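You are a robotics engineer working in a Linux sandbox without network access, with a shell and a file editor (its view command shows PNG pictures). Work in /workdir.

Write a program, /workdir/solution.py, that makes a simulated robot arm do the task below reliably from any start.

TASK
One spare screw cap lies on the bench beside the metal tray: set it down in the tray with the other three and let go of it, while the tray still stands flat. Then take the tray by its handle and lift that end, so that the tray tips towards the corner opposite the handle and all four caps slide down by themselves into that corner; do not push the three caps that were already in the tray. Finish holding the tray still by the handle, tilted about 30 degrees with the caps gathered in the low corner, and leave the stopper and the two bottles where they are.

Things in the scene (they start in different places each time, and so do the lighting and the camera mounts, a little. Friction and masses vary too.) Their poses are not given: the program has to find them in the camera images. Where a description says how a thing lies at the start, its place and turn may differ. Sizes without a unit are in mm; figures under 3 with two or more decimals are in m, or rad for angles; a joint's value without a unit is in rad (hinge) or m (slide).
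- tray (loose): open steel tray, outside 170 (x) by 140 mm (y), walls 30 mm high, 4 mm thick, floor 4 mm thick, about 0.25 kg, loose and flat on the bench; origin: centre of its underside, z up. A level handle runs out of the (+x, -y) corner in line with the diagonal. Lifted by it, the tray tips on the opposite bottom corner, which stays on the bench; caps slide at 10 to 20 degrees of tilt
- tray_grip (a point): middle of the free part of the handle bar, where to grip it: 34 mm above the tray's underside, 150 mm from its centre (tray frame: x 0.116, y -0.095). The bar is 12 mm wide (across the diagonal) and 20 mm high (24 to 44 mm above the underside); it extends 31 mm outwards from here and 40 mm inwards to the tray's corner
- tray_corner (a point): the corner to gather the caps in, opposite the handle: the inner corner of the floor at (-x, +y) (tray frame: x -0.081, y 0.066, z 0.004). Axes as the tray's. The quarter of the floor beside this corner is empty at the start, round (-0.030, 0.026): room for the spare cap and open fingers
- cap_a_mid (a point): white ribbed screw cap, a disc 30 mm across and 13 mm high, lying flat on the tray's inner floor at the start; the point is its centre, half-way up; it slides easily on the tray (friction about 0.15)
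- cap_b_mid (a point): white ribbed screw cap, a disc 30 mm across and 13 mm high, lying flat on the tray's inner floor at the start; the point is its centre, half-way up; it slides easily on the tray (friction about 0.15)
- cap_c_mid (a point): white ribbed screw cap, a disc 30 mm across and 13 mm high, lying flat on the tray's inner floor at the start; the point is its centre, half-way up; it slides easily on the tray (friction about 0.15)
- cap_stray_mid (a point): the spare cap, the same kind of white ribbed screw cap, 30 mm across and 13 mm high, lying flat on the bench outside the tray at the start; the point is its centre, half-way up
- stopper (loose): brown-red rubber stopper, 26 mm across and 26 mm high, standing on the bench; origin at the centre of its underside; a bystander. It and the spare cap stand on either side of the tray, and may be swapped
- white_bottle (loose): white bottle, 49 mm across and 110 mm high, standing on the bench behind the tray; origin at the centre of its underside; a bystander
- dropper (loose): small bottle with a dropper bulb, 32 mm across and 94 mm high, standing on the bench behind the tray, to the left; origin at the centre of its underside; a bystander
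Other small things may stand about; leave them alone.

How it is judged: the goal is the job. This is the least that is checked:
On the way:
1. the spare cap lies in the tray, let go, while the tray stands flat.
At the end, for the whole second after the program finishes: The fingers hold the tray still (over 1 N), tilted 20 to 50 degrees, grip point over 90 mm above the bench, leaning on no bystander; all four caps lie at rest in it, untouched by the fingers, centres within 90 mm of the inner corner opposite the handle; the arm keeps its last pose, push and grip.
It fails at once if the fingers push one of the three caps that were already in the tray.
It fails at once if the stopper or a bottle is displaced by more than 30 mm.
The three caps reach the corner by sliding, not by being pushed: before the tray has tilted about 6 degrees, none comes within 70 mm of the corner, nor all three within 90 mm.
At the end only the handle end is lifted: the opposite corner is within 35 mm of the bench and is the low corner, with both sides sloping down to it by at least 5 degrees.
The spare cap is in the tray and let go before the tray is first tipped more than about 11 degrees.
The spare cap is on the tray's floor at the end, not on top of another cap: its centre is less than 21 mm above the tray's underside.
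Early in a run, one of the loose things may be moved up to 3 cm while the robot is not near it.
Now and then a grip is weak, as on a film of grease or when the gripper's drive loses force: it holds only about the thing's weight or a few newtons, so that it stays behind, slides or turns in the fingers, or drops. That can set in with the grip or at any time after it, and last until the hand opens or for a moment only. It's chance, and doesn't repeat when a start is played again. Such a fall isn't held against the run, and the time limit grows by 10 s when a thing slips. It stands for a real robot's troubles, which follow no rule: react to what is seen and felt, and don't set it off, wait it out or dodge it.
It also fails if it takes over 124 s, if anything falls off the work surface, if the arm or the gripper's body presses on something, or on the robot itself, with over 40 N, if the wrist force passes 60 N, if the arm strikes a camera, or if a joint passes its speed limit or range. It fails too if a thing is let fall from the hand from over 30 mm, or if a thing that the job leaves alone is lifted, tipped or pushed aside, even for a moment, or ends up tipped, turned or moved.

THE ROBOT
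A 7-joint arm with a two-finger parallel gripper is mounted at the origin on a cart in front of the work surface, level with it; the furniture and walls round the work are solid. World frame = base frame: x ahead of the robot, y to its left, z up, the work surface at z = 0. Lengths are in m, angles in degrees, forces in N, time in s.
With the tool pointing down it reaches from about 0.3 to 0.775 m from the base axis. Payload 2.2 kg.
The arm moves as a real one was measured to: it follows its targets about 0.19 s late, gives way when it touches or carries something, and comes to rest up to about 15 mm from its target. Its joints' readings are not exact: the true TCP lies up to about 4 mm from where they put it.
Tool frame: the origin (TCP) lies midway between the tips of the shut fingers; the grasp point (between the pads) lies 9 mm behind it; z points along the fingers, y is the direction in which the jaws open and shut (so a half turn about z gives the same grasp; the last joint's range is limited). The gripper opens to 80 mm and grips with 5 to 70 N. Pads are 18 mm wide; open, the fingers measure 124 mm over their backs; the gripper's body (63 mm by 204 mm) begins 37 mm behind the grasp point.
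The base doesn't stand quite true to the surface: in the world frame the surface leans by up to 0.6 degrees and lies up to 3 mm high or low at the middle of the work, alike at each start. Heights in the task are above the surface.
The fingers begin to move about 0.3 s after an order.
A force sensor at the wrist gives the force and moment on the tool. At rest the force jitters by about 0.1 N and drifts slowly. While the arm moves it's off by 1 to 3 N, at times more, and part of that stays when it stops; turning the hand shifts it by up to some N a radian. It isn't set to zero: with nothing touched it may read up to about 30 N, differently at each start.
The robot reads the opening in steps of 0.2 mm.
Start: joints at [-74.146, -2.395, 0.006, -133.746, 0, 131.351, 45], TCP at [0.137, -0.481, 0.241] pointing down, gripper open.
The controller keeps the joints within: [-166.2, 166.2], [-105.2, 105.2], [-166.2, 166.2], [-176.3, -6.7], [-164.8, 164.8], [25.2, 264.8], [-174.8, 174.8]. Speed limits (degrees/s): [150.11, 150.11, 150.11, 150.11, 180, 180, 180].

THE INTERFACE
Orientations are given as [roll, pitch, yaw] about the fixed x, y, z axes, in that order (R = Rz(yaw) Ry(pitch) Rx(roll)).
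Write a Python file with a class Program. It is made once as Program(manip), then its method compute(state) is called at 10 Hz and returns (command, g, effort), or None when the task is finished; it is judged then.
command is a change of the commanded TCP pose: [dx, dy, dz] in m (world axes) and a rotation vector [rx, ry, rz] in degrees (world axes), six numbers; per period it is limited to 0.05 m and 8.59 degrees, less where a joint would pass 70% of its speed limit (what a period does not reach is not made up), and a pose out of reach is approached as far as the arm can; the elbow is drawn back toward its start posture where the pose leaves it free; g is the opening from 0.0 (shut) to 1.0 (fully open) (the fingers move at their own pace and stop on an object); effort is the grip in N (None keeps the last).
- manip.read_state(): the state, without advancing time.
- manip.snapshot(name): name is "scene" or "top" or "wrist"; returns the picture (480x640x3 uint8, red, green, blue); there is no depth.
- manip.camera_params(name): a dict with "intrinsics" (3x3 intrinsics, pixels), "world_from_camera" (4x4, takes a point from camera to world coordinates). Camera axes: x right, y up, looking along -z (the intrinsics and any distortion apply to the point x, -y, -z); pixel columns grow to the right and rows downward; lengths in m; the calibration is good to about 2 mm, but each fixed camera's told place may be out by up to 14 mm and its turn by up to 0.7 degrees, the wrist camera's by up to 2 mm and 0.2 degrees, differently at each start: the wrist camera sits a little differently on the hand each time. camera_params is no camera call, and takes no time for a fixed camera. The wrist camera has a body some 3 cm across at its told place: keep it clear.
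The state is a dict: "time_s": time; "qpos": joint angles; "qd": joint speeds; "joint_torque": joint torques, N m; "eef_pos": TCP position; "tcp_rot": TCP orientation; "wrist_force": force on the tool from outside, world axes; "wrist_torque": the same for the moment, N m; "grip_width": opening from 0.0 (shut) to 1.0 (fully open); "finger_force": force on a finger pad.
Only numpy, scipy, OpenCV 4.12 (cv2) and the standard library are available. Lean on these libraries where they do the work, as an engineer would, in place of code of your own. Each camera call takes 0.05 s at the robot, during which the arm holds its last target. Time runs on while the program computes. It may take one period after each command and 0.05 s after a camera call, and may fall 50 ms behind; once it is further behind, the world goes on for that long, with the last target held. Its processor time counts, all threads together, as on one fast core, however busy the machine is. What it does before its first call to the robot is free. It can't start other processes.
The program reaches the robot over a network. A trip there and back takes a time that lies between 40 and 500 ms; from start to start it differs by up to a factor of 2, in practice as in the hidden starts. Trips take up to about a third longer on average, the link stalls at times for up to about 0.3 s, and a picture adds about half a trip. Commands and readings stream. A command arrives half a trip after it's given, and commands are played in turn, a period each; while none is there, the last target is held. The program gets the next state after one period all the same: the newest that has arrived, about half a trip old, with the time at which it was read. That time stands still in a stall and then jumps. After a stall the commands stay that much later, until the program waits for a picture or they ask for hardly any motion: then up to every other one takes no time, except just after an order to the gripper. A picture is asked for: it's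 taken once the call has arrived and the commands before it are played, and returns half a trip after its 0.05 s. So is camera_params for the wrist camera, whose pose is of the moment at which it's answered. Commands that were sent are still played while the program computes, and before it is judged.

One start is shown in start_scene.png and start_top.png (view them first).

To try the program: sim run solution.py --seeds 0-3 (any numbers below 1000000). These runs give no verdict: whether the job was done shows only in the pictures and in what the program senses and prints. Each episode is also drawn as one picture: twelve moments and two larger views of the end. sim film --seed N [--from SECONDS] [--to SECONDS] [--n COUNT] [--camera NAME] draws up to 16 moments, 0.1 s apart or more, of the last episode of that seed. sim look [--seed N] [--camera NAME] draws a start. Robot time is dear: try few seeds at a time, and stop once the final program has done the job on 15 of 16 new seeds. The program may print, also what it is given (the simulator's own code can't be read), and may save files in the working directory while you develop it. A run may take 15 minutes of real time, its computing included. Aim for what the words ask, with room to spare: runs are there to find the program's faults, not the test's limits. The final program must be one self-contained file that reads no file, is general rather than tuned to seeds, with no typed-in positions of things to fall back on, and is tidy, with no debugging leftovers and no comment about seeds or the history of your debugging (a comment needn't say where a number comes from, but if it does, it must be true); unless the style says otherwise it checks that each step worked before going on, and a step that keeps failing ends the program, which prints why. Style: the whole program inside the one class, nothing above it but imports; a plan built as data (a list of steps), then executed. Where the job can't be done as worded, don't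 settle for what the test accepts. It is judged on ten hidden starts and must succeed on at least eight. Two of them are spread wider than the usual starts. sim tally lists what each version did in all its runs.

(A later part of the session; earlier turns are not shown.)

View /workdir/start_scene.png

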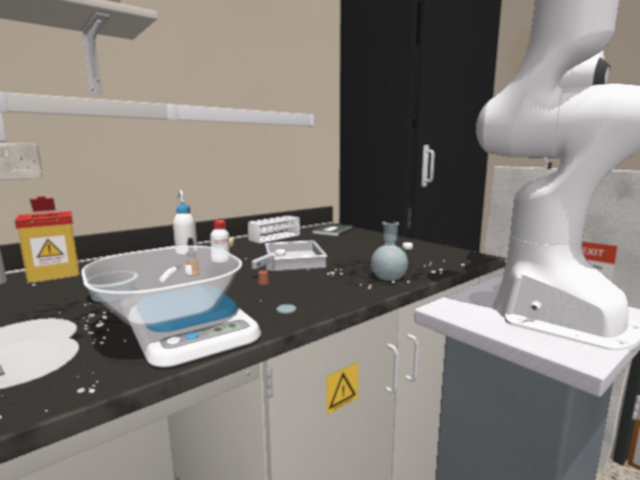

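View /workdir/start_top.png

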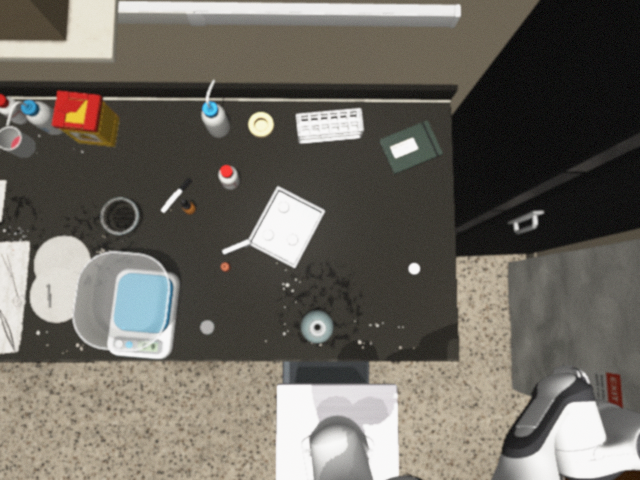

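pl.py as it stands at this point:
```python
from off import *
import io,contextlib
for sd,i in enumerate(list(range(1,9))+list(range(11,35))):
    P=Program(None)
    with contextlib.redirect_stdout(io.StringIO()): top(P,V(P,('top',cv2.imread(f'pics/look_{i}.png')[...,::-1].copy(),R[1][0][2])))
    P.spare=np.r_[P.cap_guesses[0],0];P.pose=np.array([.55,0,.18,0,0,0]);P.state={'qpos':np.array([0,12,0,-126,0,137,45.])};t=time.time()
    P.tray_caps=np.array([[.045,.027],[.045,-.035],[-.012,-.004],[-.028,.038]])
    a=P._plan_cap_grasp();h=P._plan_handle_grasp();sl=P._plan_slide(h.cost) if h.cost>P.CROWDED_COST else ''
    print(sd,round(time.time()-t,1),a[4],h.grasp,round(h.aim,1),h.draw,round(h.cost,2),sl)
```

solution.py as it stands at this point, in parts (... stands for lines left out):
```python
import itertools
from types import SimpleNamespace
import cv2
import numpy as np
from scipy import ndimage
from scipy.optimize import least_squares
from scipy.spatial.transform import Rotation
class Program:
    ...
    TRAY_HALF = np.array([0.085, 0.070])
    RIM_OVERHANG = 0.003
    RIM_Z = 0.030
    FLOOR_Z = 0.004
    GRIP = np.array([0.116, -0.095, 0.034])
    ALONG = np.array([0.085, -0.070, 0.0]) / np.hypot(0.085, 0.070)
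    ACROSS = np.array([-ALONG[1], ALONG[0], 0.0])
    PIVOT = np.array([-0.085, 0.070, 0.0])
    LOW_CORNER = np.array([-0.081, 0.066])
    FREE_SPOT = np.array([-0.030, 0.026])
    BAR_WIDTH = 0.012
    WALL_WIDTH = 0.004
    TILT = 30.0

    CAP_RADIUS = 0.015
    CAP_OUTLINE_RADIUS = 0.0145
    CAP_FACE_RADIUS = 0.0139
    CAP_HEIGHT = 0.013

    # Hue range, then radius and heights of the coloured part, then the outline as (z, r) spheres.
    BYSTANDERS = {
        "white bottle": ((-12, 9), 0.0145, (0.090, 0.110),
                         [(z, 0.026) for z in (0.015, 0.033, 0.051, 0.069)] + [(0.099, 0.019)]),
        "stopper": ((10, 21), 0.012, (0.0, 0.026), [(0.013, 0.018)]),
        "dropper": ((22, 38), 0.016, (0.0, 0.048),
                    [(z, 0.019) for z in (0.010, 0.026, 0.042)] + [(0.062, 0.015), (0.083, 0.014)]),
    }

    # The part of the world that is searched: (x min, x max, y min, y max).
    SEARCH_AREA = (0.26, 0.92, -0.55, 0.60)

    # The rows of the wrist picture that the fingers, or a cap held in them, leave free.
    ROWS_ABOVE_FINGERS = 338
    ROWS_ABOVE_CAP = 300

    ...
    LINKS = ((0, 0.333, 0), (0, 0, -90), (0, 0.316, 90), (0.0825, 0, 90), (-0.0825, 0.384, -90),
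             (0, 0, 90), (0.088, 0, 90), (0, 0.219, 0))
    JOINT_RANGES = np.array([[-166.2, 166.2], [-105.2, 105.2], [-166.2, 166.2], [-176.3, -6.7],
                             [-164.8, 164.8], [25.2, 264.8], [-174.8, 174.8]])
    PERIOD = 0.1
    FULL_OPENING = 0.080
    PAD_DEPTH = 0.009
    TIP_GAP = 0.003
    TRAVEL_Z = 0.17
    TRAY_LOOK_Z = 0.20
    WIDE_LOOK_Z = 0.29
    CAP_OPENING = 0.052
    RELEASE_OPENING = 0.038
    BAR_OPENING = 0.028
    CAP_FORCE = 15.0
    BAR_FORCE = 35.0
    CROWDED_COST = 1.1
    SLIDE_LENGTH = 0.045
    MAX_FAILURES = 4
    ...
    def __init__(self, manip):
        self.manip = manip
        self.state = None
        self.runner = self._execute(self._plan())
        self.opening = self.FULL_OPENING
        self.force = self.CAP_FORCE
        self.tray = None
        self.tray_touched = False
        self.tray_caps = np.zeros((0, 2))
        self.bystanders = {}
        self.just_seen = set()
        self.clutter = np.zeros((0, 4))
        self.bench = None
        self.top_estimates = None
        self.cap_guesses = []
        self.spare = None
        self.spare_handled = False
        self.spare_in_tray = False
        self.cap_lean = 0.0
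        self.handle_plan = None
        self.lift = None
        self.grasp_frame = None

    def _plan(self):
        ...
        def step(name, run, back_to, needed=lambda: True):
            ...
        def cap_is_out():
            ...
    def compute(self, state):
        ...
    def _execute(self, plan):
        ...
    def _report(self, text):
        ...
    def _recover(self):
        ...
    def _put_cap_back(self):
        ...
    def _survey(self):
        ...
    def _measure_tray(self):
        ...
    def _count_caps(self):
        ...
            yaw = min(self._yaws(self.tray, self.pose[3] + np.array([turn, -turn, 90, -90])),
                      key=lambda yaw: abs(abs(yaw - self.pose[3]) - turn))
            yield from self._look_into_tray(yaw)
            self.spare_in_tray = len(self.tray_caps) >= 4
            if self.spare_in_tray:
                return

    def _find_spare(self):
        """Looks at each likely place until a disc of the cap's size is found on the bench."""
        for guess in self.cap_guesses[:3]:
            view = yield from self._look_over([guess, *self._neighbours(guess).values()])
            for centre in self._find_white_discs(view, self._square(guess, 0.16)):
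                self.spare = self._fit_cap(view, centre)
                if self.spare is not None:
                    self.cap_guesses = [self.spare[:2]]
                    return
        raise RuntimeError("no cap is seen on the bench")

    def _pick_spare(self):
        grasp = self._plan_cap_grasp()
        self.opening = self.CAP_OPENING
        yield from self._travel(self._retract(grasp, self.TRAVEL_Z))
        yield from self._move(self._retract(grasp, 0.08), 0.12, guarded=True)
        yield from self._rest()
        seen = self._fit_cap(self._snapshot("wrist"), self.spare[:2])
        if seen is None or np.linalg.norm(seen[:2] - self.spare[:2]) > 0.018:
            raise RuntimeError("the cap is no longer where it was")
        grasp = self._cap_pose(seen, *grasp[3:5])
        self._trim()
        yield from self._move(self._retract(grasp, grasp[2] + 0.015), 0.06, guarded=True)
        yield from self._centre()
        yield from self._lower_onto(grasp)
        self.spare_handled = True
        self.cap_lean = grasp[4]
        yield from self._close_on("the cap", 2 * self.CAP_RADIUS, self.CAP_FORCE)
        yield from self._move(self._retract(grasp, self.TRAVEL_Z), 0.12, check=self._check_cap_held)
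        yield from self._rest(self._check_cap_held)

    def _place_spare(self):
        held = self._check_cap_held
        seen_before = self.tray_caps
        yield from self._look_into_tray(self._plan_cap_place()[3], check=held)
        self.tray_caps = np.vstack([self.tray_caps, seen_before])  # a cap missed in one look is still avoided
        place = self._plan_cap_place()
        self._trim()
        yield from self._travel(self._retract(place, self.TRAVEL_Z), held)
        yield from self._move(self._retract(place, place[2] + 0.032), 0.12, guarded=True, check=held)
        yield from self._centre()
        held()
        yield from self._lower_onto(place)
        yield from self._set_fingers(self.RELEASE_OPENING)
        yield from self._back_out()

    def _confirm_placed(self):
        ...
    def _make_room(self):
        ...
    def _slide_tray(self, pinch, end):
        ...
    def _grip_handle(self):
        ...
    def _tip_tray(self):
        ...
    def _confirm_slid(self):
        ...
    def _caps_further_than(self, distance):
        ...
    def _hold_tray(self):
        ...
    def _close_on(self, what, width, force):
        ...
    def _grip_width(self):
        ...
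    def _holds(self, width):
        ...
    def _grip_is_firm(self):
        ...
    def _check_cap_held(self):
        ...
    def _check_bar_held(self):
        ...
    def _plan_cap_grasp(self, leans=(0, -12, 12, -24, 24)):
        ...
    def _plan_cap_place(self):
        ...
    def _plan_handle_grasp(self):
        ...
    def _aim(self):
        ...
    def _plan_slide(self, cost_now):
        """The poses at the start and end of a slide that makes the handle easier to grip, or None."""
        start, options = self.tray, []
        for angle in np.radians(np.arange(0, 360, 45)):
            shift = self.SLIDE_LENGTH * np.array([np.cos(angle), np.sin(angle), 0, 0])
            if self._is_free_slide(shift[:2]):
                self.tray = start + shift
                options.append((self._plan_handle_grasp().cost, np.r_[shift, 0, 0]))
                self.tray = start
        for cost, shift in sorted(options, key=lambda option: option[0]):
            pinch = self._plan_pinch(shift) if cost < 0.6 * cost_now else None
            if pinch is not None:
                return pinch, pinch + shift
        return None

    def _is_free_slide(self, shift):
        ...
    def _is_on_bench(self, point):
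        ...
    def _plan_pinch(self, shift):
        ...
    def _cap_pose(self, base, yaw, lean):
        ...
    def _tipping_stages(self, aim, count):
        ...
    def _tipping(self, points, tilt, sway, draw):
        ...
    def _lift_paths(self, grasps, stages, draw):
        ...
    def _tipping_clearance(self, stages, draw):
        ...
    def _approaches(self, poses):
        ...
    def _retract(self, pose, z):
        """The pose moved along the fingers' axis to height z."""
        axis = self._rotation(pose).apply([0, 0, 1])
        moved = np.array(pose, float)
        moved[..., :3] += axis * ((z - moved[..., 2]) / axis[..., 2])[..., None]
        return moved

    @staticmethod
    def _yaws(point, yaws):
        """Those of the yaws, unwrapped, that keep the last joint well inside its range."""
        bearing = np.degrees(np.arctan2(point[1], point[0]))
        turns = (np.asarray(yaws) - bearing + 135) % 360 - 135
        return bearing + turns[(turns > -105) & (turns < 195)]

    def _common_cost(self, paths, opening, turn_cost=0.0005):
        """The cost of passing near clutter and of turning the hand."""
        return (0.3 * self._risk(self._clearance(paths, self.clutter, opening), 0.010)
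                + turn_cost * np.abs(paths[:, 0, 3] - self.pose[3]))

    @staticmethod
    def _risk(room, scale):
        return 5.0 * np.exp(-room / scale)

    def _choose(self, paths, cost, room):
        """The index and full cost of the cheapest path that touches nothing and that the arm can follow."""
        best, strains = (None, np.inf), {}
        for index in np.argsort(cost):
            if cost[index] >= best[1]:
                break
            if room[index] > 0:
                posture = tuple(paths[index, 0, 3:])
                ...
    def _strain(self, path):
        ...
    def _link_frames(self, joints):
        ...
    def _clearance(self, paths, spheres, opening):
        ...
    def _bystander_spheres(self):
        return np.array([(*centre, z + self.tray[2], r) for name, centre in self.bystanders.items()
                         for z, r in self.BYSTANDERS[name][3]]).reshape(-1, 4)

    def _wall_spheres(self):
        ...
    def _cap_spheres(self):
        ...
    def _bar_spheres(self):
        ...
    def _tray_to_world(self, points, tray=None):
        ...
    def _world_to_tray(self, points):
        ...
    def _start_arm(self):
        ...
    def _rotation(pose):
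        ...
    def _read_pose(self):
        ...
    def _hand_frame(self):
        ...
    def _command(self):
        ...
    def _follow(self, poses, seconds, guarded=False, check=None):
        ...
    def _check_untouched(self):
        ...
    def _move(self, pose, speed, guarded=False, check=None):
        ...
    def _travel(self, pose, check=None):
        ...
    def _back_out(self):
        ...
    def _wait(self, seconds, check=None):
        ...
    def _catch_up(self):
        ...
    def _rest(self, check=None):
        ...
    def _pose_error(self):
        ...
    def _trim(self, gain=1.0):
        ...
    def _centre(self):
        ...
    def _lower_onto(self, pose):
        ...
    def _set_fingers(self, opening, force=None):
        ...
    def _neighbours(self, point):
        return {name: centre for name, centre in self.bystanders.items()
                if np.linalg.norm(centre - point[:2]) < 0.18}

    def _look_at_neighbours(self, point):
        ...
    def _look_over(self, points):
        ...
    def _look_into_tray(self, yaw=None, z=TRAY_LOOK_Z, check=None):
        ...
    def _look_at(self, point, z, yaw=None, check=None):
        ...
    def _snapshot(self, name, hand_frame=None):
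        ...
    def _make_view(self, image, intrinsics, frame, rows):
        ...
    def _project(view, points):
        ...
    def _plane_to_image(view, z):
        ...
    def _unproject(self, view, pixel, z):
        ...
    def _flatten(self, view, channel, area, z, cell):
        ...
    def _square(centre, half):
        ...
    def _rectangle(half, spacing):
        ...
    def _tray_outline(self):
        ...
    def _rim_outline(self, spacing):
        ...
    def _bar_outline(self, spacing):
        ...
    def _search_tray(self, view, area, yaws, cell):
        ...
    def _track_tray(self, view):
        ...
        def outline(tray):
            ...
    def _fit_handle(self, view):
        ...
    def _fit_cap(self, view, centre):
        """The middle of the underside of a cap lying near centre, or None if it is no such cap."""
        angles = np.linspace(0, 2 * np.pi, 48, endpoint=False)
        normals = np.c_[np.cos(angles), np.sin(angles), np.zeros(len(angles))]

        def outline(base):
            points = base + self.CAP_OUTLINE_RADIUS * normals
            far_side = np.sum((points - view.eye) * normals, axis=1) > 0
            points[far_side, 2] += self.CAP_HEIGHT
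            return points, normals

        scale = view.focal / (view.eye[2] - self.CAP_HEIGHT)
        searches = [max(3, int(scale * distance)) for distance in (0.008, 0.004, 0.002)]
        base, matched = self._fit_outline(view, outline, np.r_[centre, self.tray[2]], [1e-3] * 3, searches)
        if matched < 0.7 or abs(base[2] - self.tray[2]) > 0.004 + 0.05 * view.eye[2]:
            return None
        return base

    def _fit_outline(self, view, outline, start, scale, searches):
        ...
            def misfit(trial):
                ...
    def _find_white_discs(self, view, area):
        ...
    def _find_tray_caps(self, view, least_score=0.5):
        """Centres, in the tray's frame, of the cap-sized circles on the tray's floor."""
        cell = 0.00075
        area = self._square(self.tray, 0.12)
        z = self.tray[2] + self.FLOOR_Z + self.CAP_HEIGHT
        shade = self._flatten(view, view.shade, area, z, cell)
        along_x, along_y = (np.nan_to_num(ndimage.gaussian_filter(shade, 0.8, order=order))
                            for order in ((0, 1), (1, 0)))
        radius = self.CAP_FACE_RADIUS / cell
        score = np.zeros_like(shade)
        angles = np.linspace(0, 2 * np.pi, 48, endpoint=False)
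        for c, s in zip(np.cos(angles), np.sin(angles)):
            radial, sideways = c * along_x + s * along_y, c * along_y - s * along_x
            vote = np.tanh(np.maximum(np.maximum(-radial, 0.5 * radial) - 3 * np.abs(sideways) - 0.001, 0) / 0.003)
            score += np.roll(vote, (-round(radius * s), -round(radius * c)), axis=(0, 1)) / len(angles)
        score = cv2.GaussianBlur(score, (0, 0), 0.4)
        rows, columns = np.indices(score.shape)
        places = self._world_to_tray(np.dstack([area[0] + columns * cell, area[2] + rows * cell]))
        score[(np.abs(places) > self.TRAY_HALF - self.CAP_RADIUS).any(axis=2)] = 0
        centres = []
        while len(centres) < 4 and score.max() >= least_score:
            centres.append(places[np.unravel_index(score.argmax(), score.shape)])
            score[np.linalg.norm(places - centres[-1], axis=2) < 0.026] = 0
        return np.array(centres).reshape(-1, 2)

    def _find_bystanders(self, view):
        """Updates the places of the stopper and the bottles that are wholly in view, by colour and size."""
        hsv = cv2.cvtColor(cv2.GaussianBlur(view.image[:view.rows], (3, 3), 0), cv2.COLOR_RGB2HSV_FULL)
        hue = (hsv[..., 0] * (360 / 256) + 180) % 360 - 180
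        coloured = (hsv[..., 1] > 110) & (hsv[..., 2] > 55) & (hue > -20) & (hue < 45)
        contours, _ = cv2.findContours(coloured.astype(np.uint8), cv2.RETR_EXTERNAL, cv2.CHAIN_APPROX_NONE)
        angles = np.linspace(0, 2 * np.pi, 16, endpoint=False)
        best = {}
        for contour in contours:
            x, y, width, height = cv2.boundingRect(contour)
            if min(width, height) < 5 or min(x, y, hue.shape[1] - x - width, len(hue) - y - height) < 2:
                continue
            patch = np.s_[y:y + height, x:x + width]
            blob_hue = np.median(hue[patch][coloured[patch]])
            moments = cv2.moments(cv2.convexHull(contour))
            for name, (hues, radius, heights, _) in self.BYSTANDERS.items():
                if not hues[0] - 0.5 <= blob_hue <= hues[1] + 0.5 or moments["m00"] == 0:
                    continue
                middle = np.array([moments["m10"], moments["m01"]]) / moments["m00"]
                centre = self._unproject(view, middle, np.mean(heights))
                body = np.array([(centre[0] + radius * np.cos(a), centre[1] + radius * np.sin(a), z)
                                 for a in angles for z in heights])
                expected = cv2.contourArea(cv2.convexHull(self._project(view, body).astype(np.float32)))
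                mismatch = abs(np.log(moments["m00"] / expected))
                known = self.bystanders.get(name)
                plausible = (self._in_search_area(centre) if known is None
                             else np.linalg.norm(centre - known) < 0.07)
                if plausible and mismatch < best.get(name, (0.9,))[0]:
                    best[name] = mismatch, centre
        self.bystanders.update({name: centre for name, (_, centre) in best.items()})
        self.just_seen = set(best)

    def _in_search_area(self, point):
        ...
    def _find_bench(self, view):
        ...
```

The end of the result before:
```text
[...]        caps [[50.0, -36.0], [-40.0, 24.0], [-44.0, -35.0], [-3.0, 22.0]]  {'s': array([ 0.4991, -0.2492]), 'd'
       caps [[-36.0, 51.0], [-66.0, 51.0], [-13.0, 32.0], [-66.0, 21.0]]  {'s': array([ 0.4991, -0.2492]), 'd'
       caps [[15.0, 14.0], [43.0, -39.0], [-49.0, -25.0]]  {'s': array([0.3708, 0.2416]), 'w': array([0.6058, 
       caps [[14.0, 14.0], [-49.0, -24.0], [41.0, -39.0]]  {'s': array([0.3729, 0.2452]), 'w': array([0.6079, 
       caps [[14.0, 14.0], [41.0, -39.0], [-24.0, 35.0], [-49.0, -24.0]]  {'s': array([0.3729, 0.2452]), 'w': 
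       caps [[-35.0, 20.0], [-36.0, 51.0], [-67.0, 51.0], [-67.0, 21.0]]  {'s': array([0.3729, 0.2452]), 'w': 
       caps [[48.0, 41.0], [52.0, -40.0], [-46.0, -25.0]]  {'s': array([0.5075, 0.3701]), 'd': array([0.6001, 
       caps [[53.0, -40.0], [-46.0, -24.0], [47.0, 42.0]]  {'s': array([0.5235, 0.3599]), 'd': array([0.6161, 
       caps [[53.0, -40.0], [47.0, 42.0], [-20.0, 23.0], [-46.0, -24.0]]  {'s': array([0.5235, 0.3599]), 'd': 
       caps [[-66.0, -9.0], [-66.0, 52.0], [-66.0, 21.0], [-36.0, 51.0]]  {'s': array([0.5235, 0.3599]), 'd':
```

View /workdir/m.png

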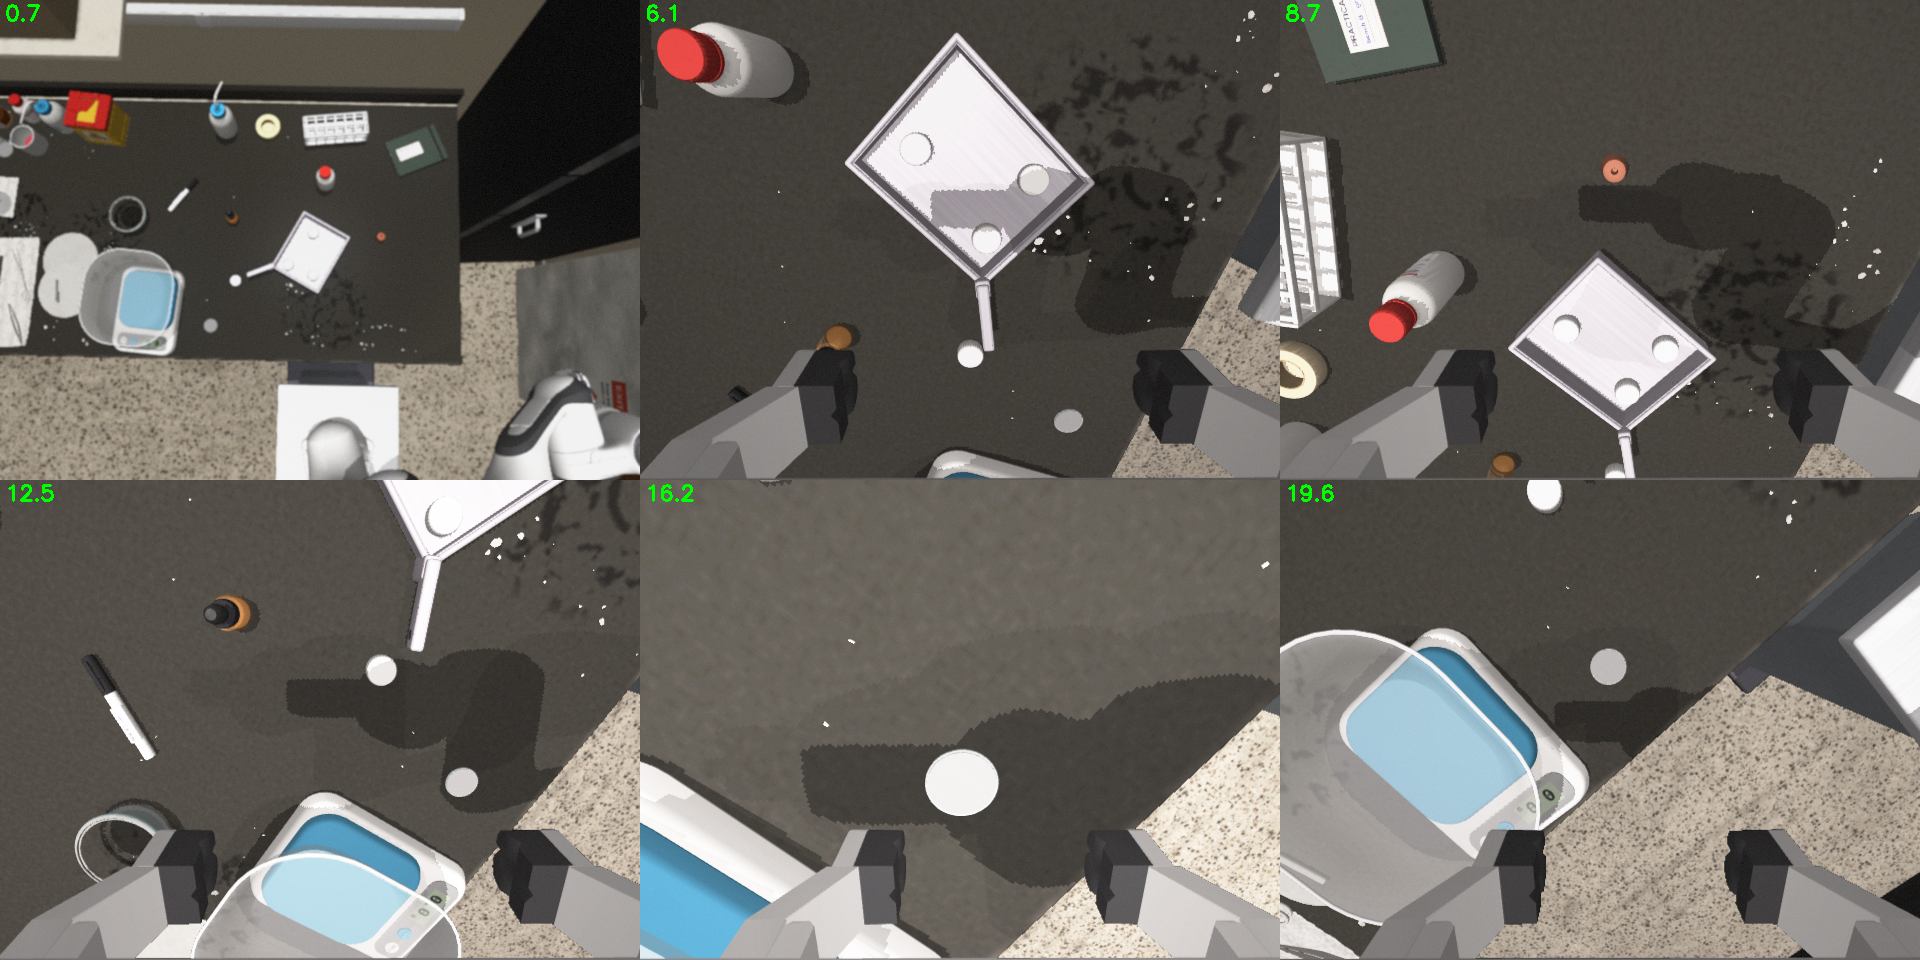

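```bash
cd /workdir; python3 - <<'E'
s=open('solution.py').read()
def rep(a,b):
    global s
    assert s.count(a)==1,(s.count(a),a)
    s=s.replace(a,b)
def between(a,b,new):
    global s
    i=s.index(a);j=s.index(b,i);s=s[:i]+new+s[j:]
between("    def _find_spare","    def _pick_spare",'''    def _find_spare(self):
        """Looks at the likely places for a disc of the cap's shape; one that was doubted before comes last."""
        found = []
        for guess in sorted(self.cap_guesses, key=self._doubts)[:3]:
            view = yield from self._look_over([guess, *self._neighbours(guess).values()])
            discs = sorted(self._find_white_discs(view, self._square(guess, 0.16)),
                           key=lambda centre: np.linalg.norm(centre - guess))
            found += [base for base in (self._fit_cap(view, centre) for centre in discs) if base is not None]
            if any(self._doubts(base) == 0 for base in found):
                break
        if not found:
            raise RuntimeError("no cap is seen on the bench")
        self.spare = min(found, key=self._doubts)
        self.cap_guesses.insert(0, self.spare[:2])

    def _doubts(self, place):
        return sum(np.linalg.norm(place[:2] - doubted) < 0.03 for doubted in self.doubted)

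''')
rep('''        if seen is None or np.linalg.norm(seen[:2] - self.spare[:2]) > 0.018:
''','''        if seen is None:
            self.doubted.append(self.spare[:2])
            raise RuntimeError("from near by it does not look like the cap")
        if np.linalg.norm(seen[:2] - self.spare[:2]) > 0.018:
''')
rep("        self.spare = None\n","        self.doubted = []\n        self.spare = None\n")
rep("> 0.004 + 0.05 * view.eye[2]","> 0.002 + 0.045 * view.eye[2]")
rep('''        yield from self._move(self._retract(place, place[2] + 0.032), 0.12, guarded=True, check=held)
        yield from self._centre()
        held()
''','''        for rise in (0.032, 0.013):  # just above the rim, then just above the other caps
            yield from self._move(self._retract(place, place[2] + rise), 0.12, guarded=True, check=held)
            yield from self._centre()
            held()
''')
rep('''        return {name: centre for name, centre in self.bystanders.items()
                if np.linalg.norm(centre - point[:2]) < 0.18}''','''        """The bystanders that could be in the way of the hand at the point: tall ones from further off."""
        return {name: centre for name, centre in self.bystanders.items()
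                if np.linalg.norm(centre - point[:2]) < 0.08 + self.BYSTANDERS[name].outline[-1][0]}''')
between("    # Hue range, then","    # The part of the world",'''    # Each has a coloured cylinder to be found by, and an outline of (z, r) spheres to be kept clear of.
    BYSTANDERS = {
        "white bottle": SimpleNamespace(
            hues=(-12.5, 9.5), radius=0.0145, heights=(0.090, 0.110),
            outline=[(0.015, 0.026), (0.033, 0.026), (0.051, 0.026), (0.069, 0.026), (0.099, 0.019)]),
        "stopper": SimpleNamespace(
            hues=(9.5, 21.5), radius=0.012, heights=(0.0, 0.026), outline=[(0.013, 0.018)]),
        "dropper": SimpleNamespace(
            hues=(21.5, 38.5), radius=0.016, heights=(0.0, 0.048),
            outline=[(0.010, 0.019), (0.026, 0.019), (0.042, 0.019), (0.062, 0.015), (0.083, 0.014)]),
    }

''')
rep("self.BYSTANDERS[name][3]","self.BYSTANDERS[name].outline")
rep('''            for name, (hues, radius, heights, _) in self.BYSTANDERS.items():
                if not hues[0] - 0.5 <= blob_hue <= hues[1] + 0.5 or''','''            for name, kind in self.BYSTANDERS.items():
                if not kind.hues[0] < blob_hue <= kind.hues[1] or''')
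rep("np.mean(heights))","np.mean(kind.heights))")
rep('''np.array([(centre[0] + radius * np.cos(a), centre[1] + radius * np.sin(a), z)
                                 for a in angles for z in heights])''','''np.array([(*(centre + kind.radius * way), z) for way in circle for z in kind.heights])''')
rep("        angles = np.linspace(0, 2 * np.pi, 16, endpoint=False)\n        best = {}","        circle = self._circle(16)\n        best = {}")
rep('''        angles = np.linspace(0, 2 * np.pi, 48, endpoint=False)
        normals = np.c_[np.cos(angles), np.sin(angles), np.zeros(len(angles))]''','''        normals = np.pad(self._circle(48), ((0, 0), (0, 1)))''')
rep('''        angles = np.linspace(0, 2 * np.pi, 48, endpoint=False)
        for c, s in zip(np.cos(angles), np.sin(angles)):''','''        circle = self._circle(48)
        for c, s in circle:''')
rep("/ len(angles)","/ len(circle)")
rep('''        for angle in np.radians(np.arange(0, 360, 45)):
            shift = self.SLIDE_LENGTH * np.array([np.cos(angle), np.sin(angle), 0, 0])
            if self._is_free_slide(shift[:2]):
                self.tray = start + shift
                options.append((self._plan_handle_grasp().cost, np.r_[shift, 0, 0]))''','''        for shift in self.SLIDE_LENGTH * self._circle(8):
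            if self._is_free_slide(shift):
                self.tray = start + np.r_[shift, 0, 0]
                options.append((self._plan_handle_grasp().cost, np.r_[shift, 0, 0, 0, 0]))''')
rep('''    @staticmethod
    def _rectangle''','''    @staticmethod
    def _circle(count):
        angles = np.linspace(0, 2 * np.pi, count, endpoint=False)
        return np.c_[np.cos(angles), np.sin(angles)]

    @staticmethod
    def _rectangle''')
open('solution.py','w').write(s)
E
python3 mkdbg.py; python3 pl.py | tail -4; cat solution.py
```

```text
28 1.2 -24.0 [  0.5411   0.2647   0.0331 -71.4725  40.       0.    ] 5.0 0.0 2.33 (array([  0.66  ,   0.1719,   0.016 , 148.    ,   0.    ,   0.    ]), array([  0.66  ,   0.1269,   0.016 , 148.    ,   0.    ,   0.    ]))
29 0.4 0.0 [  0.6464  -0.0147   0.0251 160.5275 -10.       0.    ] 5.0 0.0 0.45 
30 0.2 0.0 [  0.6128   0.0555   0.0262  40.5275 -30.       0.    ] 5.0 0.0 0.68 
31 1.8 0.0 [  0.5537   0.1116   0.0331 -87.4725  40.       0.    ] 5.0 0.0 1.46 (array([ 0.6396, -0.0633,  0.016 , 42.    ,  0.    ,  0.    ]), array([ 0.5946, -0.0633,  0.016 , 42.    ,  0.    ,  0.    ]))
import itertools
from types import SimpleNamespace

import cv2
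import numpy as np
from scipy import ndimage
from scipy.optimize import least_squares
from scipy.spatial.transform import Rotation


class Program:
    """Puts the spare cap into the tray, then tips the tray by its handle.

    A hand pose is (x, y, z, yaw, lean, sway) in m and degrees: a positive lean tips the top of
    the hand towards its camera, and sway rolls it about the level line along its yaw.
    A tray pose is (x, y, z, yaw). Obstacles are spheres (x, y, z, r).
    A step that did not work raises RuntimeError with the reason.
    """

    # The tray, in its own frame.
    TRAY_HALF = np.array([0.085, 0.070])
    RIM_OVERHANG = 0.003
    RIM_Z = 0.030
    FLOOR_Z = 0.004
    GRIP = np.array([0.116, -0.095, 0.034])
    ALONG = np.array([0.085, -0.070, 0.0]) / np.hypot(0.085, 0.070)
    ACROSS = np.array([-ALONG[1], ALONG[0], 0.0])
    PIVOT = np.array([-0.085, 0.070, 0.0])
    LOW_CORNER = np.array([-0.081, 0.066])
    FREE_SPOT = np.array([-0.030, 0.026])
    BAR_WIDTH = 0.012
    WALL_WIDTH = 0.004
    TILT = 30.0

    CAP_RADIUS = 0.015
    CAP_OUTLINE_RADIUS = 0.0145
    CAP_FACE_RADIUS = 0.0139
    CAP_HEIGHT = 0.013

    # Each has a coloured cylinder to be found by, and an outline of (z, r) spheres to be kept clear of.
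    BYSTANDERS = {
        "white bottle": SimpleNamespace(
            hues=(-12.5, 9.5), radius=0.0145, heights=(0.090, 0.110),
            outline=[(0.015, 0.026), (0.033, 0.026), (0.051, 0.026), (0.069, 0.026), (0.099, 0.019)]),
        "stopper": SimpleNamespace(
            hues=(9.5, 21.5), radius=0.012, heights=(0.0, 0.026), outline=[(0.013, 0.018)]),
        "dropper": SimpleNamespace(
            hues=(21.5, 38.5), radius=0.016, heights=(0.0, 0.048),
            outline=[(0.010, 0.019), (0.026, 0.019), (0.042, 0.019), (0.062, 0.015), (0.083, 0.014)]),
    }

    # The part of the world that is searched: (x min, x max, y min, y max).
    SEARCH_AREA = (0.26, 0.92, -0.55, 0.60)

    # The rows of the wrist picture that the fingers, or a cap held in them, leave free.
    ROWS_ABOVE_FINGERS = 338
    ROWS_ABOVE_CAP = 300

    # The arm: modified Denavit-Hartenberg rows (a, d, alpha), the last one leading to the TCP.
    LINKS = ((0, 0.333, 0), (0, 0, -90), (0, 0.316, 90), (0.0825, 0, 90), (-0.0825, 0.384, -90),
             (0, 0, 90), (0.088, 0, 90), (0, 0.219, 0))
    JOINT_RANGES = np.array([[-166.2, 166.2], [-105.2, 105.2], [-166.2, 166.2], [-176.3, -6.7],
                             [-164.8, 164.8], [25.2, 264.8], [-174.8, 174.8]])

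    PERIOD = 0.1
    FULL_OPENING = 0.080
    PAD_DEPTH = 0.009
    TIP_GAP = 0.003
    TRAVEL_Z = 0.17
    TRAY_LOOK_Z = 0.20
    WIDE_LOOK_Z = 0.29
    CAP_OPENING = 0.052
    RELEASE_OPENING = 0.038
    BAR_OPENING = 0.028
    CAP_FORCE = 15.0
    BAR_FORCE = 35.0
    CROWDED_COST = 1.1
    SLIDE_LENGTH = 0.045
    MAX_FAILURES = 4

    # ------------------------------------------------------------------ the plan

    def __init__(self, manip):
        self.manip = manip
        self.state = None
        self.runner = self._execute(self._plan())
        self.opening = self.FULL_OPENING
        self.force = self.CAP_FORCE
        self.tray = None
        self.tray_touched = False
        self.tray_caps = np.zeros((0, 2))
        self.bystanders = {}
        self.just_seen = set()
        self.clutter = np.zeros((0, 4))
        self.bench = None
        self.top_estimates = None
        self.cap_guesses = []
        self.doubted = []
        self.spare = None
        self.spare_handled = False
        self.spare_in_tray = False
        self.cap_lean = 0.0
        self.handle_plan = None
        self.lift = None
        self.grasp_frame = None

    def _plan(self):
        """The steps in order, each with the step to go back to if it fails."""
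        def step(name, run, back_to, needed=lambda: True):
            return SimpleNamespace(name=name, run=run, back_to=back_to, needed=needed)

        def cap_is_out():
            return not self.spare_in_tray

        return [
            step("survey the bench", self._survey, "survey the bench"),
            step("measure the tray", self._measure_tray, "survey the bench"),
            step("see if the cap fell in", self._count_caps, "survey the bench",
                 lambda: self.spare_handled and cap_is_out()),
            step("find the spare cap", self._find_spare, "survey the bench", cap_is_out),
            step("pick up the spare cap", self._pick_spare, "find the spare cap", cap_is_out),
            step("set the cap in the tray", self._place_spare, "see if the cap fell in", cap_is_out),
            step("check that the cap is in", self._confirm_placed, "find the spare cap", cap_is_out),
            step("measure the tray again", self._look_into_tray, "survey the bench", lambda: self.tray_touched),
            step("see to room at the handle", self._make_room, "measure the tray again"),
            step("grip the handle", self._grip_handle, "measure the tray again"),
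            step("tip the tray", self._tip_tray, "measure the tray again"),
            step("check that the caps slid", self._confirm_slid, "measure the tray again"),
            step("hold the tray still", self._hold_tray, "measure the tray again"),
        ]

    def compute(self, state):
        self.state = state
        return next(self.runner, None)

    def _execute(self, plan):
        """Runs the steps in turn; after a failure, frees the hand and goes back in the plan."""
        self._start_arm()
        names = [step.name for step in plan]
        failures = dict.fromkeys(names, 0)
        index = 0
        while index < len(plan):
            step = plan[index]
            index += 1
            if not step.needed():
                continue
            try:
                yield from step.run()
                self._report(f"{step.name}: done")
            except RuntimeError as why:
                self._report(f"{step.name}: failed, {why}")
                failures[step.name] += 1
                try:
                    yield from self._recover()
                except RuntimeError as trouble:
                    self._report(f"giving up: the hand cannot be freed, {trouble}")
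                    return
                if failures[step.name] >= self.MAX_FAILURES:
                    self._report(f"giving up: '{step.name}' keeps failing, {why}")
                    return
                index = names.index(step.back_to)

    def _report(self, text):
        print(f"[{self.state['time_s']:5.1f} s] {text}")

    def _recover(self):
        """Lowers whatever is still held, lets go, and gets the hand back to travel height."""
        lift, self.lift = self.lift, None
        if lift is not None:
            reached = np.argmin(np.linalg.norm(lift - self.pose, axis=1))
            if self._grip_width() > 0.004:
                yield from self._follow(lift[reached::-1], 0.5 + 3.5 * reached / len(lift))
                yield from self._rest()
                yield from self._set_fingers(self.BAR_OPENING)
            else:
                yield from self._follow(lift[reached:], 0.5 + 2.0 * (1 - reached / len(lift)))
                yield from self._move(np.r_[self.pose[:2], self.TRAVEL_Z + 0.01, self.pose[3:]], 0.1)
        elif self._holds(2 * self.CAP_RADIUS) and self.opening == 0.0 and self.pose[2] > 0.02:
            yield from self._put_cap_back()
        if self.opening == 0.0:
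            yield from self._set_fingers(max(self.BAR_OPENING, self._grip_width() + 0.009))
        yield from self._back_out()

    def _put_cap_back(self):
        yield from self._back_out()
        grasp = self._plan_cap_grasp([self.cap_lean])
        yield from self._travel(self._retract(grasp, self.TRAVEL_Z))
        yield from self._move(self._retract(grasp, grasp[2] + 0.02), 0.12)
        yield from self._centre()
        yield from self._lower_onto(grasp)

    # ------------------------------------------------------------------ the steps

    def _survey(self):
        """Finds everything roughly in the top picture, with the arm parked out of the way."""
        if np.linalg.norm(self.pose - self.home) > 0.01:
            yield from self._travel(self.home)
            yield from self._rest()
        view = self._snapshot("top")
        self.tray = self._search_tray(view, self.SEARCH_AREA, np.arange(0, 360, 4), 0.004)
        self.bystanders = {}
        self._find_bystanders(view)
        self.cap_guesses = self._find_white_discs(view, self.SEARCH_AREA)
        self.bench, self.clutter = self._find_bench(view)
        self.cap_guesses = [guess for guess in self.cap_guesses if self._is_on_bench(guess)]
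        self.top_estimates = self.tray.copy(), dict(self.bystanders)
        missing = [name for name in self.BYSTANDERS if name not in self.bystanders]
        if missing:
            self._report("not seen from above: " + ", ".join(missing))

    def _measure_tray(self):
        """Measures the tray with the wrist camera, and shifts what only the top camera saw to match."""
        yield from self._look_into_tray(z=self.WIDE_LOOK_Z)
        top_tray, top_bystanders = self.top_estimates
        offset = self.tray[:2] - top_tray[:2]
        self.clutter[:, :2] += offset
        self.bench += offset
        self.cap_guesses = [guess + offset for guess in self.cap_guesses]
        for name, centre in top_bystanders.items():
            if name not in self.just_seen:
                self.bystanders[name] = centre + offset
        yield from self._look_at_neighbours(self._tray_to_world(np.r_[self.FREE_SPOT, 0]))

    def _count_caps(self):
        """Counts the caps in the tray, from a second side if the first look shows fewer than four."""
        for turn in (0, 60):
            yaw = min(self._yaws(self.tray, self.pose[3] + np.array([turn, -turn, 90, -90])),
                      key=lambda yaw: abs(abs(yaw - self.pose[3]) - turn))
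            yield from self._look_into_tray(yaw)
            self.spare_in_tray = len(self.tray_caps) >= 4
            if self.spare_in_tray:
                return

    def _find_spare(self):
        """Looks at the likely places for a disc of the cap's shape; one that was doubted before comes last."""
        found = []
        for guess in sorted(self.cap_guesses, key=self._doubts)[:3]:
            view = yield from self._look_over([guess, *self._neighbours(guess).values()])
            discs = sorted(self._find_white_discs(view, self._square(guess, 0.16)),
                           key=lambda centre: np.linalg.norm(centre - guess))
            found += [base for base in (self._fit_cap(view, centre) for centre in discs) if base is not None]
            if any(self._doubts(base) == 0 for base in found):
                break
        if not found:
            raise RuntimeError("no cap is seen on the bench")
        self.spare = min(found, key=self._doubts)
        self.cap_guesses.insert(0, self.spare[:2])

    def _doubts(self, place):
        return sum(np.linalg.norm(place[:2] - doubted) < 0.03 for doubted in self.doubted)

    def _pick_spare(self):
        grasp = self._plan_cap_grasp()
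        self.opening = self.CAP_OPENING
        yield from self._travel(self._retract(grasp, self.TRAVEL_Z))
        yield from self._move(self._retract(grasp, 0.08), 0.12, guarded=True)
        yield from self._rest()
        seen = self._fit_cap(self._snapshot("wrist"), self.spare[:2])
        if seen is None:
            self.doubted.append(self.spare[:2])
            raise RuntimeError("from near by it does not look like the cap")
        if np.linalg.norm(seen[:2] - self.spare[:2]) > 0.018:
            raise RuntimeError("the cap is no longer where it was")
        grasp = self._cap_pose(seen, *grasp[3:5])
        self._trim()
        yield from self._move(self._retract(grasp, grasp[2] + 0.015), 0.06, guarded=True)
        yield from self._centre()
        yield from self._lower_onto(grasp)
        self.spare_handled = True
        self.cap_lean = grasp[4]
        yield from self._close_on("the cap", 2 * self.CAP_RADIUS, self.CAP_FORCE)
        yield from self._move(self._retract(grasp, self.TRAVEL_Z), 0.12, check=self._check_cap_held)
        yield from self._rest(self._check_cap_held)

    def _place_spare(self):
        held = self._check_cap_held
        seen_before = self.tray_caps
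        yield from self._look_into_tray(self._plan_cap_place()[3], check=held)
        self.tray_caps = np.vstack([self.tray_caps, seen_before])  # a cap missed in one look is still avoided
        place = self._plan_cap_place()
        self._trim()
        yield from self._travel(self._retract(place, self.TRAVEL_Z), held)
        for rise in (0.032, 0.013):  # just above the rim, then just above the other caps
            yield from self._move(self._retract(place, place[2] + rise), 0.12, guarded=True, check=held)
            yield from self._centre()
            held()
        yield from self._lower_onto(place)
        yield from self._set_fingers(self.RELEASE_OPENING)
        yield from self._back_out()

    def _confirm_placed(self):
        yield from self._count_caps()
        if not self.spare_in_tray:
            raise RuntimeError(f"{len(self.tray_caps)} caps are seen in the tray")

    def _make_room(self):
        """Plans the grasp; if a bystander crowds the handle, first slides the tray aside by a wall."""
        yield from self._look_at_neighbours(self._tray_to_world(self.GRIP))
        self.handle_plan = self._plan_handle_grasp()
        slide = self._plan_slide(self.handle_plan.cost) if self.handle_plan.cost > self.CROWDED_COST else None
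        if slide is not None:
            self._report("the handle is crowded: sliding the tray aside")
            yield from self._slide_tray(*slide)
            yield from self._look_into_tray()
            self.handle_plan = self._plan_handle_grasp()
        if self.handle_plan.grasp is None:
            raise RuntimeError("the hand has no room at the handle")

    def _slide_tray(self, pinch, end):
        self.opening = self.BAR_OPENING
        self.tray_touched = True
        yield from self._travel(self._retract(pinch, self.TRAVEL_Z))
        yield from self._move(self._retract(pinch, pinch[2] + 0.03), 0.12, guarded=True)
        yield from self._centre()
        yield from self._move(pinch, 0.05, guarded=True)
        yield from self._centre()
< truncated lines 321-890 >
...es inside them.
        """
        projection = intrinsics @ np.diag([1.0, -1.0, -1.0]) @ np.linalg.inv(frame)[:3]
        grey = cv2.cvtColor(image, cv2.COLOR_RGB2GRAY).astype(np.float32)
        shade = np.log(cv2.GaussianBlur(grey, (0, 0), 0.7) + 20)
        silhouette = np.minimum(shade, np.float32(np.percentile(shade[::4, ::4], 40) + 0.55))
        return SimpleNamespace(image=image, projection=projection, eye=frame[:3, 3],
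                               focal=intrinsics[0, 0], shade=shade, silhouette=silhouette, rows=rows)

    @staticmethod
    def _project(view, points):
        pixels = points @ view.projection[:, :3].T + view.projection[:, 3]
        return pixels[..., :2] / pixels[..., 2:]

    @staticmethod
    def _plane_to_image(view, z):
        return view.projection @ np.array([[1, 0, 0], [0, 1, 0], [0, 0, z], [0, 0, 1.0]])

    def _unproject(self, view, pixel, z):
        point = np.linalg.solve(self._plane_to_image(view, z), [*pixel, 1.0])
        return point[:2] / point[2]

    def _flatten(self, view, channel, area, z, cell):
        """A map of the level plane at height z (columns along x, rows along y); NaN where unseen."""
        size = (int(round((area[1] - area[0]) / cell)) + 1, int(round((area[3] - area[2]) / cell)) + 1)
        warp = self._plane_to_image(view, z) @ np.array([[cell, 0, area[0]], [0, cell, area[2]], [0, 0, 1]])
        return cv2.warpPerspective(channel[:view.rows], warp, size, borderValue=np.nan,
                                   flags=cv2.INTER_LINEAR | cv2.WARP_INVERSE_MAP)

    @staticmethod
    def _square(centre, half):
        return centre[0] - half, centre[0] + half, centre[1] - half, centre[1] + half

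    @staticmethod
    def _circle(count):
        angles = np.linspace(0, 2 * np.pi, count, endpoint=False)
        return np.c_[np.cos(angles), np.sin(angles)]

    @staticmethod
    def _rectangle(half, spacing):
        """Points along a centred rectangle, and their outward normals."""
        points, normals = [], []
        for axis, sign in itertools.product((0, 1), (-1, 1)):
            for offset in np.arange(-half[1 - axis] + spacing / 2, half[1 - axis], spacing):
                normals.append(sign * np.eye(3)[axis])
                points.append(half[axis] * normals[-1] + offset * np.eye(3)[1 - axis])
        return np.array(points), np.array(normals)

    def _tray_outline(self):
        """Points on the outer edge of the rim and of the handle, and their outward normals."""
        return [np.vstack(parts) for parts in zip(self._rim_outline(0.004), self._bar_outline(0.003))]

    def _rim_outline(self, spacing):
        points, normals = self._rectangle(self.TRAY_HALF + self.RIM_OVERHANG, spacing)
        points[:, 2] = self.RIM_Z
        keep = points @ self.ALONG < 0.098
        return points[keep], normals[keep]

    def _bar_outline(self, spacing):
        middle = self.GRIP + np.outer(np.arange(-0.028, 0.028, spacing), self.ALONG) + [0, 0, 0.006]
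        normals = np.repeat([self.ACROSS, -self.ACROSS], len(middle), axis=0)
        return np.vstack([middle, middle]) + self.BAR_WIDTH / 2 * normals, normals

    def _search_tray(self, view, area, yaws, cell):
        """The tray pose whose outline best matches light inside against dark outside."""
        reach = int(0.195 / cell)
        padded = np.array(area) + reach * cell * np.array([-1, 1, -1, 1])
        shade = self._flatten(view, view.silhouette, padded, self.RIM_Z, cell)
        slopes = [np.tanh(np.nan_to_num(ndimage.gaussian_filter(shade, 1.0, order=order)) / 0.12)
                  for order in ((0, 1), (1, 0))]
        points, normals = self._tray_outline()
        best = (-np.inf, None)
        for yaw in yaws:
            turn = np.array([0, 0, 0, yaw])
            cells = np.round(self._tray_to_world(points, turn)[:, :2] / cell).astype(int) + reach
            rows, columns = np.array(shade.shape) - 2 * reach
            score = np.zeros((rows, columns), np.float32)
            for (u, v), normal in zip(cells[::2], self._tray_to_world(normals[::2], turn)):
                for slope, weight in zip(slopes, normal):
                    score -= np.float32(weight) * slope[v:v + rows, u:u + columns]
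            _, top, _, (u, v) = cv2.minMaxLoc(score / len(cells[::2]))
            if top > best[0]:
                best = top, np.array([area[0] + u * cell, area[2] + v * cell, 0.0, yaw])
        if best[0] < 0.25:
            raise RuntimeError("the tray is not seen")
        return best[1]

    def _track_tray(self, view):
        rough = self._search_tray(view, self._square(self.tray, 0.07), self.tray[3] + np.arange(-27, 28, 3), 0.002)
        points, normals = self._tray_outline()

        def outline(tray):
            return self._tray_to_world(points, tray), self._tray_to_world(normals, tray * [0, 0, 0, 1])

        tray, matched = self._fit_outline(view, outline, rough, [1e-3, 1e-3, 1e-3, 0.5], (9, 5, 3))
        if matched < 0.45 or abs(tray[2]) > 0.015:
            raise RuntimeError("the tray's rim does not match a tray standing flat")
        self.tray = tray

    def _fit_handle(self, view):
        """How far the handle lies from where it is thought to be; zero if that is unclear."""
        flat = self.tray * [0, 0, 0, 1]
        eye = np.r_[self._world_to_tray(view.eye[:2]), 0]
        rim, rim_normals = self._rim_outline(0.002)
        inner = np.sum((rim - eye) * rim_normals, axis=1) > 0
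        tip = self.GRIP + 0.0305 * self.ALONG + np.outer(np.linspace(-0.003, 0.003, 12), self.ACROSS)
        tip[:, 2] += 0.008 * np.sign((tip[0] - eye) @ self.ALONG)
        bar, bar_normals = self._bar_outline(0.0015)
        points = self._tray_to_world(np.vstack([rim[inner], tip, bar]))
        normals = self._tray_to_world(np.vstack([rim_normals[inner], [self.ALONG] * len(tip), bar_normals]), flat)
        shift, matched = self._fit_outline(view, lambda trial: (points + np.r_[trial, 0], normals),
                                           np.zeros(2), [1e-3] * 2, (22, 8, 4))
        return shift * (matched * len(points) > 24 and np.linalg.norm(shift) < 0.012)

    def _fit_cap(self, view, centre):
        """The middle of the underside of a cap lying near centre, or None if it is no such cap."""
        normals = np.pad(self._circle(48), ((0, 0), (0, 1)))

        def outline(base):
            points = base + self.CAP_OUTLINE_RADIUS * normals
            far_side = np.sum((points - view.eye) * normals, axis=1) > 0
            points[far_side, 2] += self.CAP_HEIGHT
            return points, normals

        scale = view.focal / (view.eye[2] - self.CAP_HEIGHT)
        searches = [max(3, int(scale * distance)) for distance in (0.008, 0.004, 0.002)]
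        base, matched = self._fit_outline(view, outline, np.r_[centre, self.tray[2]], [1e-3] * 3, searches)
        if matched < 0.7 or abs(base[2] - self.tray[2]) > 0.002 + 0.045 * view.eye[2]:
            return None
        return base

    def _fit_outline(self, view, outline, start, scale, searches):
        """Fits an outline to light-to-dark edges; returns its parameters and the share that matched."""
        params = start
        for search, channel in zip(searches, (view.silhouette, view.silhouette, view.shade)):
            points, normals = outline(params)
            pixels = self._project(view, points)
            tangents = self._project(view, points + 1e-3 * np.cross([0, 0, 1], normals)) - pixels
            outward = tangents[:, ::-1] * [-1, 1] / np.linalg.norm(tangents, axis=1, keepdims=True)
            offsets = np.arange(-search, search + 0.01, 0.25)
            samples = pixels[:, None] + offsets[:, None] * outward[:, None]
            profiles = ndimage.map_coordinates(channel[:view.rows], [samples[..., 1], samples[..., 0]],
                                               order=1, cval=np.nan)
            drops = np.nan_to_num(-ndimage.gaussian_filter1d(profiles, 2.5, order=1, mode="nearest") / 0.25)
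            found = (drops.max(axis=1) > 0.08) & np.isfinite(profiles).all(axis=1)
            if found.sum() < 12:
                return params, 0.0
            edges = pixels + offsets[drops.argmax(axis=1), None] * outward

            def misfit(trial):
                return np.sum((self._project(view, outline(trial)[0]) - edges) * outward, axis=1)[found]

            params = least_squares(lambda trial: np.r_[misfit(trial), 0.02 * (trial - start) / scale], params,
                                   x_scale=scale, loss="cauchy", f_scale=search / 6, max_nfev=20).x
        return params, np.sum(np.abs(misfit(params)) < 1.5) / len(points)

    def _find_white_discs(self, view, area):
        """Centres of light cap-sized discs on the dark bench, the whitest first."""
        cell = 0.002
        white = self._flatten(view, np.log(view.image.min(axis=2) + np.float32(20)), area, 0.010, cell)
        radius = np.hypot(*np.mgrid[-13:14, -13:14]) * cell
        inside = cv2.erode(np.nan_to_num(white), (radius < 0.010).astype(np.uint8))
        ring = ((radius > 0.021) & (radius < 0.026)).astype(np.float32)
        around = cv2.filter2D(np.nan_to_num(white, nan=np.nanmedian(white)), -1, ring / ring.sum())
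        contrast = cv2.GaussianBlur(inside - around, (0, 0), 1.5)
        peaks = np.argwhere((contrast == ndimage.maximum_filter(contrast, 15)) & (contrast > 0.4))
        centres = [np.array([area[0] + u * cell, area[2] + v * cell])
                   for v, u in sorted(peaks, key=lambda peak: -contrast[tuple(peak)])]
        return [centre for centre in centres if (np.abs(self._world_to_tray(centre)) > self.TRAY_HALF).any()]

    def _find_tray_caps(self, view, least_score=0.5):
        """Centres, in the tray's frame, of the cap-sized circles on the tray's floor."""
        cell = 0.00075
        area = self._square(self.tray, 0.12)
        z = self.tray[2] + self.FLOOR_Z + self.CAP_HEIGHT
        shade = self._flatten(view, view.shade, area, z, cell)
        along_x, along_y = (np.nan_to_num(ndimage.gaussian_filter(shade, 0.8, order=order))
                            for order in ((0, 1), (1, 0)))
        radius = self.CAP_FACE_RADIUS / cell
        score = np.zeros_like(shade)
        circle = self._circle(48)
        for c, s in circle:
            radial, sideways = c * along_x + s * along_y, c * along_y - s * along_x
            vote = np.tanh(np.maximum(np.maximum(-radial, 0.5 * radial) - 3 * np.abs(sideways) - 0.001, 0) / 0.003)
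            score += np.roll(vote, (-round(radius * s), -round(radius * c)), axis=(0, 1)) / len(circle)
        score = cv2.GaussianBlur(score, (0, 0), 0.4)
        rows, columns = np.indices(score.shape)
        places = self._world_to_tray(np.dstack([area[0] + columns * cell, area[2] + rows * cell]))
        score[(np.abs(places) > self.TRAY_HALF - self.CAP_RADIUS).any(axis=2)] = 0
        centres = []
        while len(centres) < 4 and score.max() >= least_score:
            centres.append(places[np.unravel_index(score.argmax(), score.shape)])
            score[np.linalg.norm(places - centres[-1], axis=2) < 0.026] = 0
        return np.array(centres).reshape(-1, 2)

    def _find_bystanders(self, view):
        """Updates the places of the stopper and the bottles that are wholly in view, by colour and size."""
        hsv = cv2.cvtColor(cv2.GaussianBlur(view.image[:view.rows], (3, 3), 0), cv2.COLOR_RGB2HSV_FULL)
        hue = (hsv[..., 0] * (360 / 256) + 180) % 360 - 180
        coloured = (hsv[..., 1] > 110) & (hsv[..., 2] > 55) & (hue > -20) & (hue < 45)
        contours, _ = cv2.findContours(coloured.astype(np.uint8), cv2.RETR_EXTERNAL, cv2.CHAIN_APPROX_NONE)
        circle = self._circle(16)
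        best = {}
        for contour in contours:
            x, y, width, height = cv2.boundingRect(contour)
            if min(width, height) < 5 or min(x, y, hue.shape[1] - x - width, len(hue) - y - height) < 2:
                continue
            patch = np.s_[y:y + height, x:x + width]
            blob_hue = np.median(hue[patch][coloured[patch]])
            moments = cv2.moments(cv2.convexHull(contour))
            for name, kind in self.BYSTANDERS.items():
                if not kind.hues[0] < blob_hue <= kind.hues[1] or moments["m00"] == 0:
                    continue
                middle = np.array([moments["m10"], moments["m01"]]) / moments["m00"]
                centre = self._unproject(view, middle, np.mean(kind.heights))
                body = np.array([(*(centre + kind.radius * way), z) for way in circle for z in kind.heights])
                expected = cv2.contourArea(cv2.convexHull(self._project(view, body).astype(np.float32)))
                mismatch = abs(np.log(moments["m00"] / expected))
                known = self.bystanders.get(name)
                plausible = (self._in_search_area(centre) if known is None
                             else np.linalg.norm(centre - known) < 0.07)
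                if plausible and mismatch < best.get(name, (0.9,))[0]:
                    best[name] = mismatch, centre
        self.bystanders.update({name: centre for name, (_, centre) in best.items()})
        self.just_seen = set(best)

    def _in_search_area(self, point):
        x_min, x_max, y_min, y_max = self.SEARCH_AREA
        return x_min < point[0] < x_max and y_min < point[1] < y_max

    def _find_bench(self, view):
        """The bench's outline, and spheres round the clutter: the wider a thing, the taller it is taken to be."""
        cell, area = 0.005, self.SEARCH_AREA
        shade = np.nan_to_num(self._flatten(view, view.shade, area, 0.02, cell))
        lighter = shade - np.median(shade)
        labels, _ = ndimage.label(ndimage.binary_opening(np.abs(lighter) < 0.25, iterations=2))
        bench = labels == np.bincount(labels[labels > 0]).argmax()
        hull = cv2.convexHull(cv2.findNonZero(bench.astype(np.uint8)))
        on_bench = ndimage.binary_erosion(cv2.fillConvexPoly(np.zeros(shade.shape, np.uint8), hull, 1), iterations=2)
        rows, columns = np.indices(shade.shape)
        places = np.dstack([area[0] + columns * cell, area[2] + rows * cell])
        known = (np.abs(self._world_to_tray(places)) < self.TRAY_HALF + 0.015).all(axis=2)
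        for centre in [*self._bar_spheres()[:, :2], *self.bystanders.values(), *self.cap_guesses[:1]]:
            known |= np.linalg.norm(places - centre, axis=2) < 0.035
        things = ndimage.binary_opening(ndimage.binary_fill_holes((lighter > 0.35) & on_bench & ~known))
        labels, count = ndimage.label(things)
        depth = ndimage.distance_transform_edt(things) * cell
        spheres = []
        for label in range(1, count + 1):
            thing = labels == label
            height = np.clip(3.2 * depth[thing].max() - 0.025, 0.01, 0.14)
            edge = places[thing & (depth < 1.2 * cell)][::3]
            spheres += [(*place, z, 0.005) for place in edge for z in np.arange(height - 0.005, 0, -0.04)]
        return places[hull[:, 0, 1], hull[:, 0, 0]], np.array(spheres).reshape(-1, 4)
```

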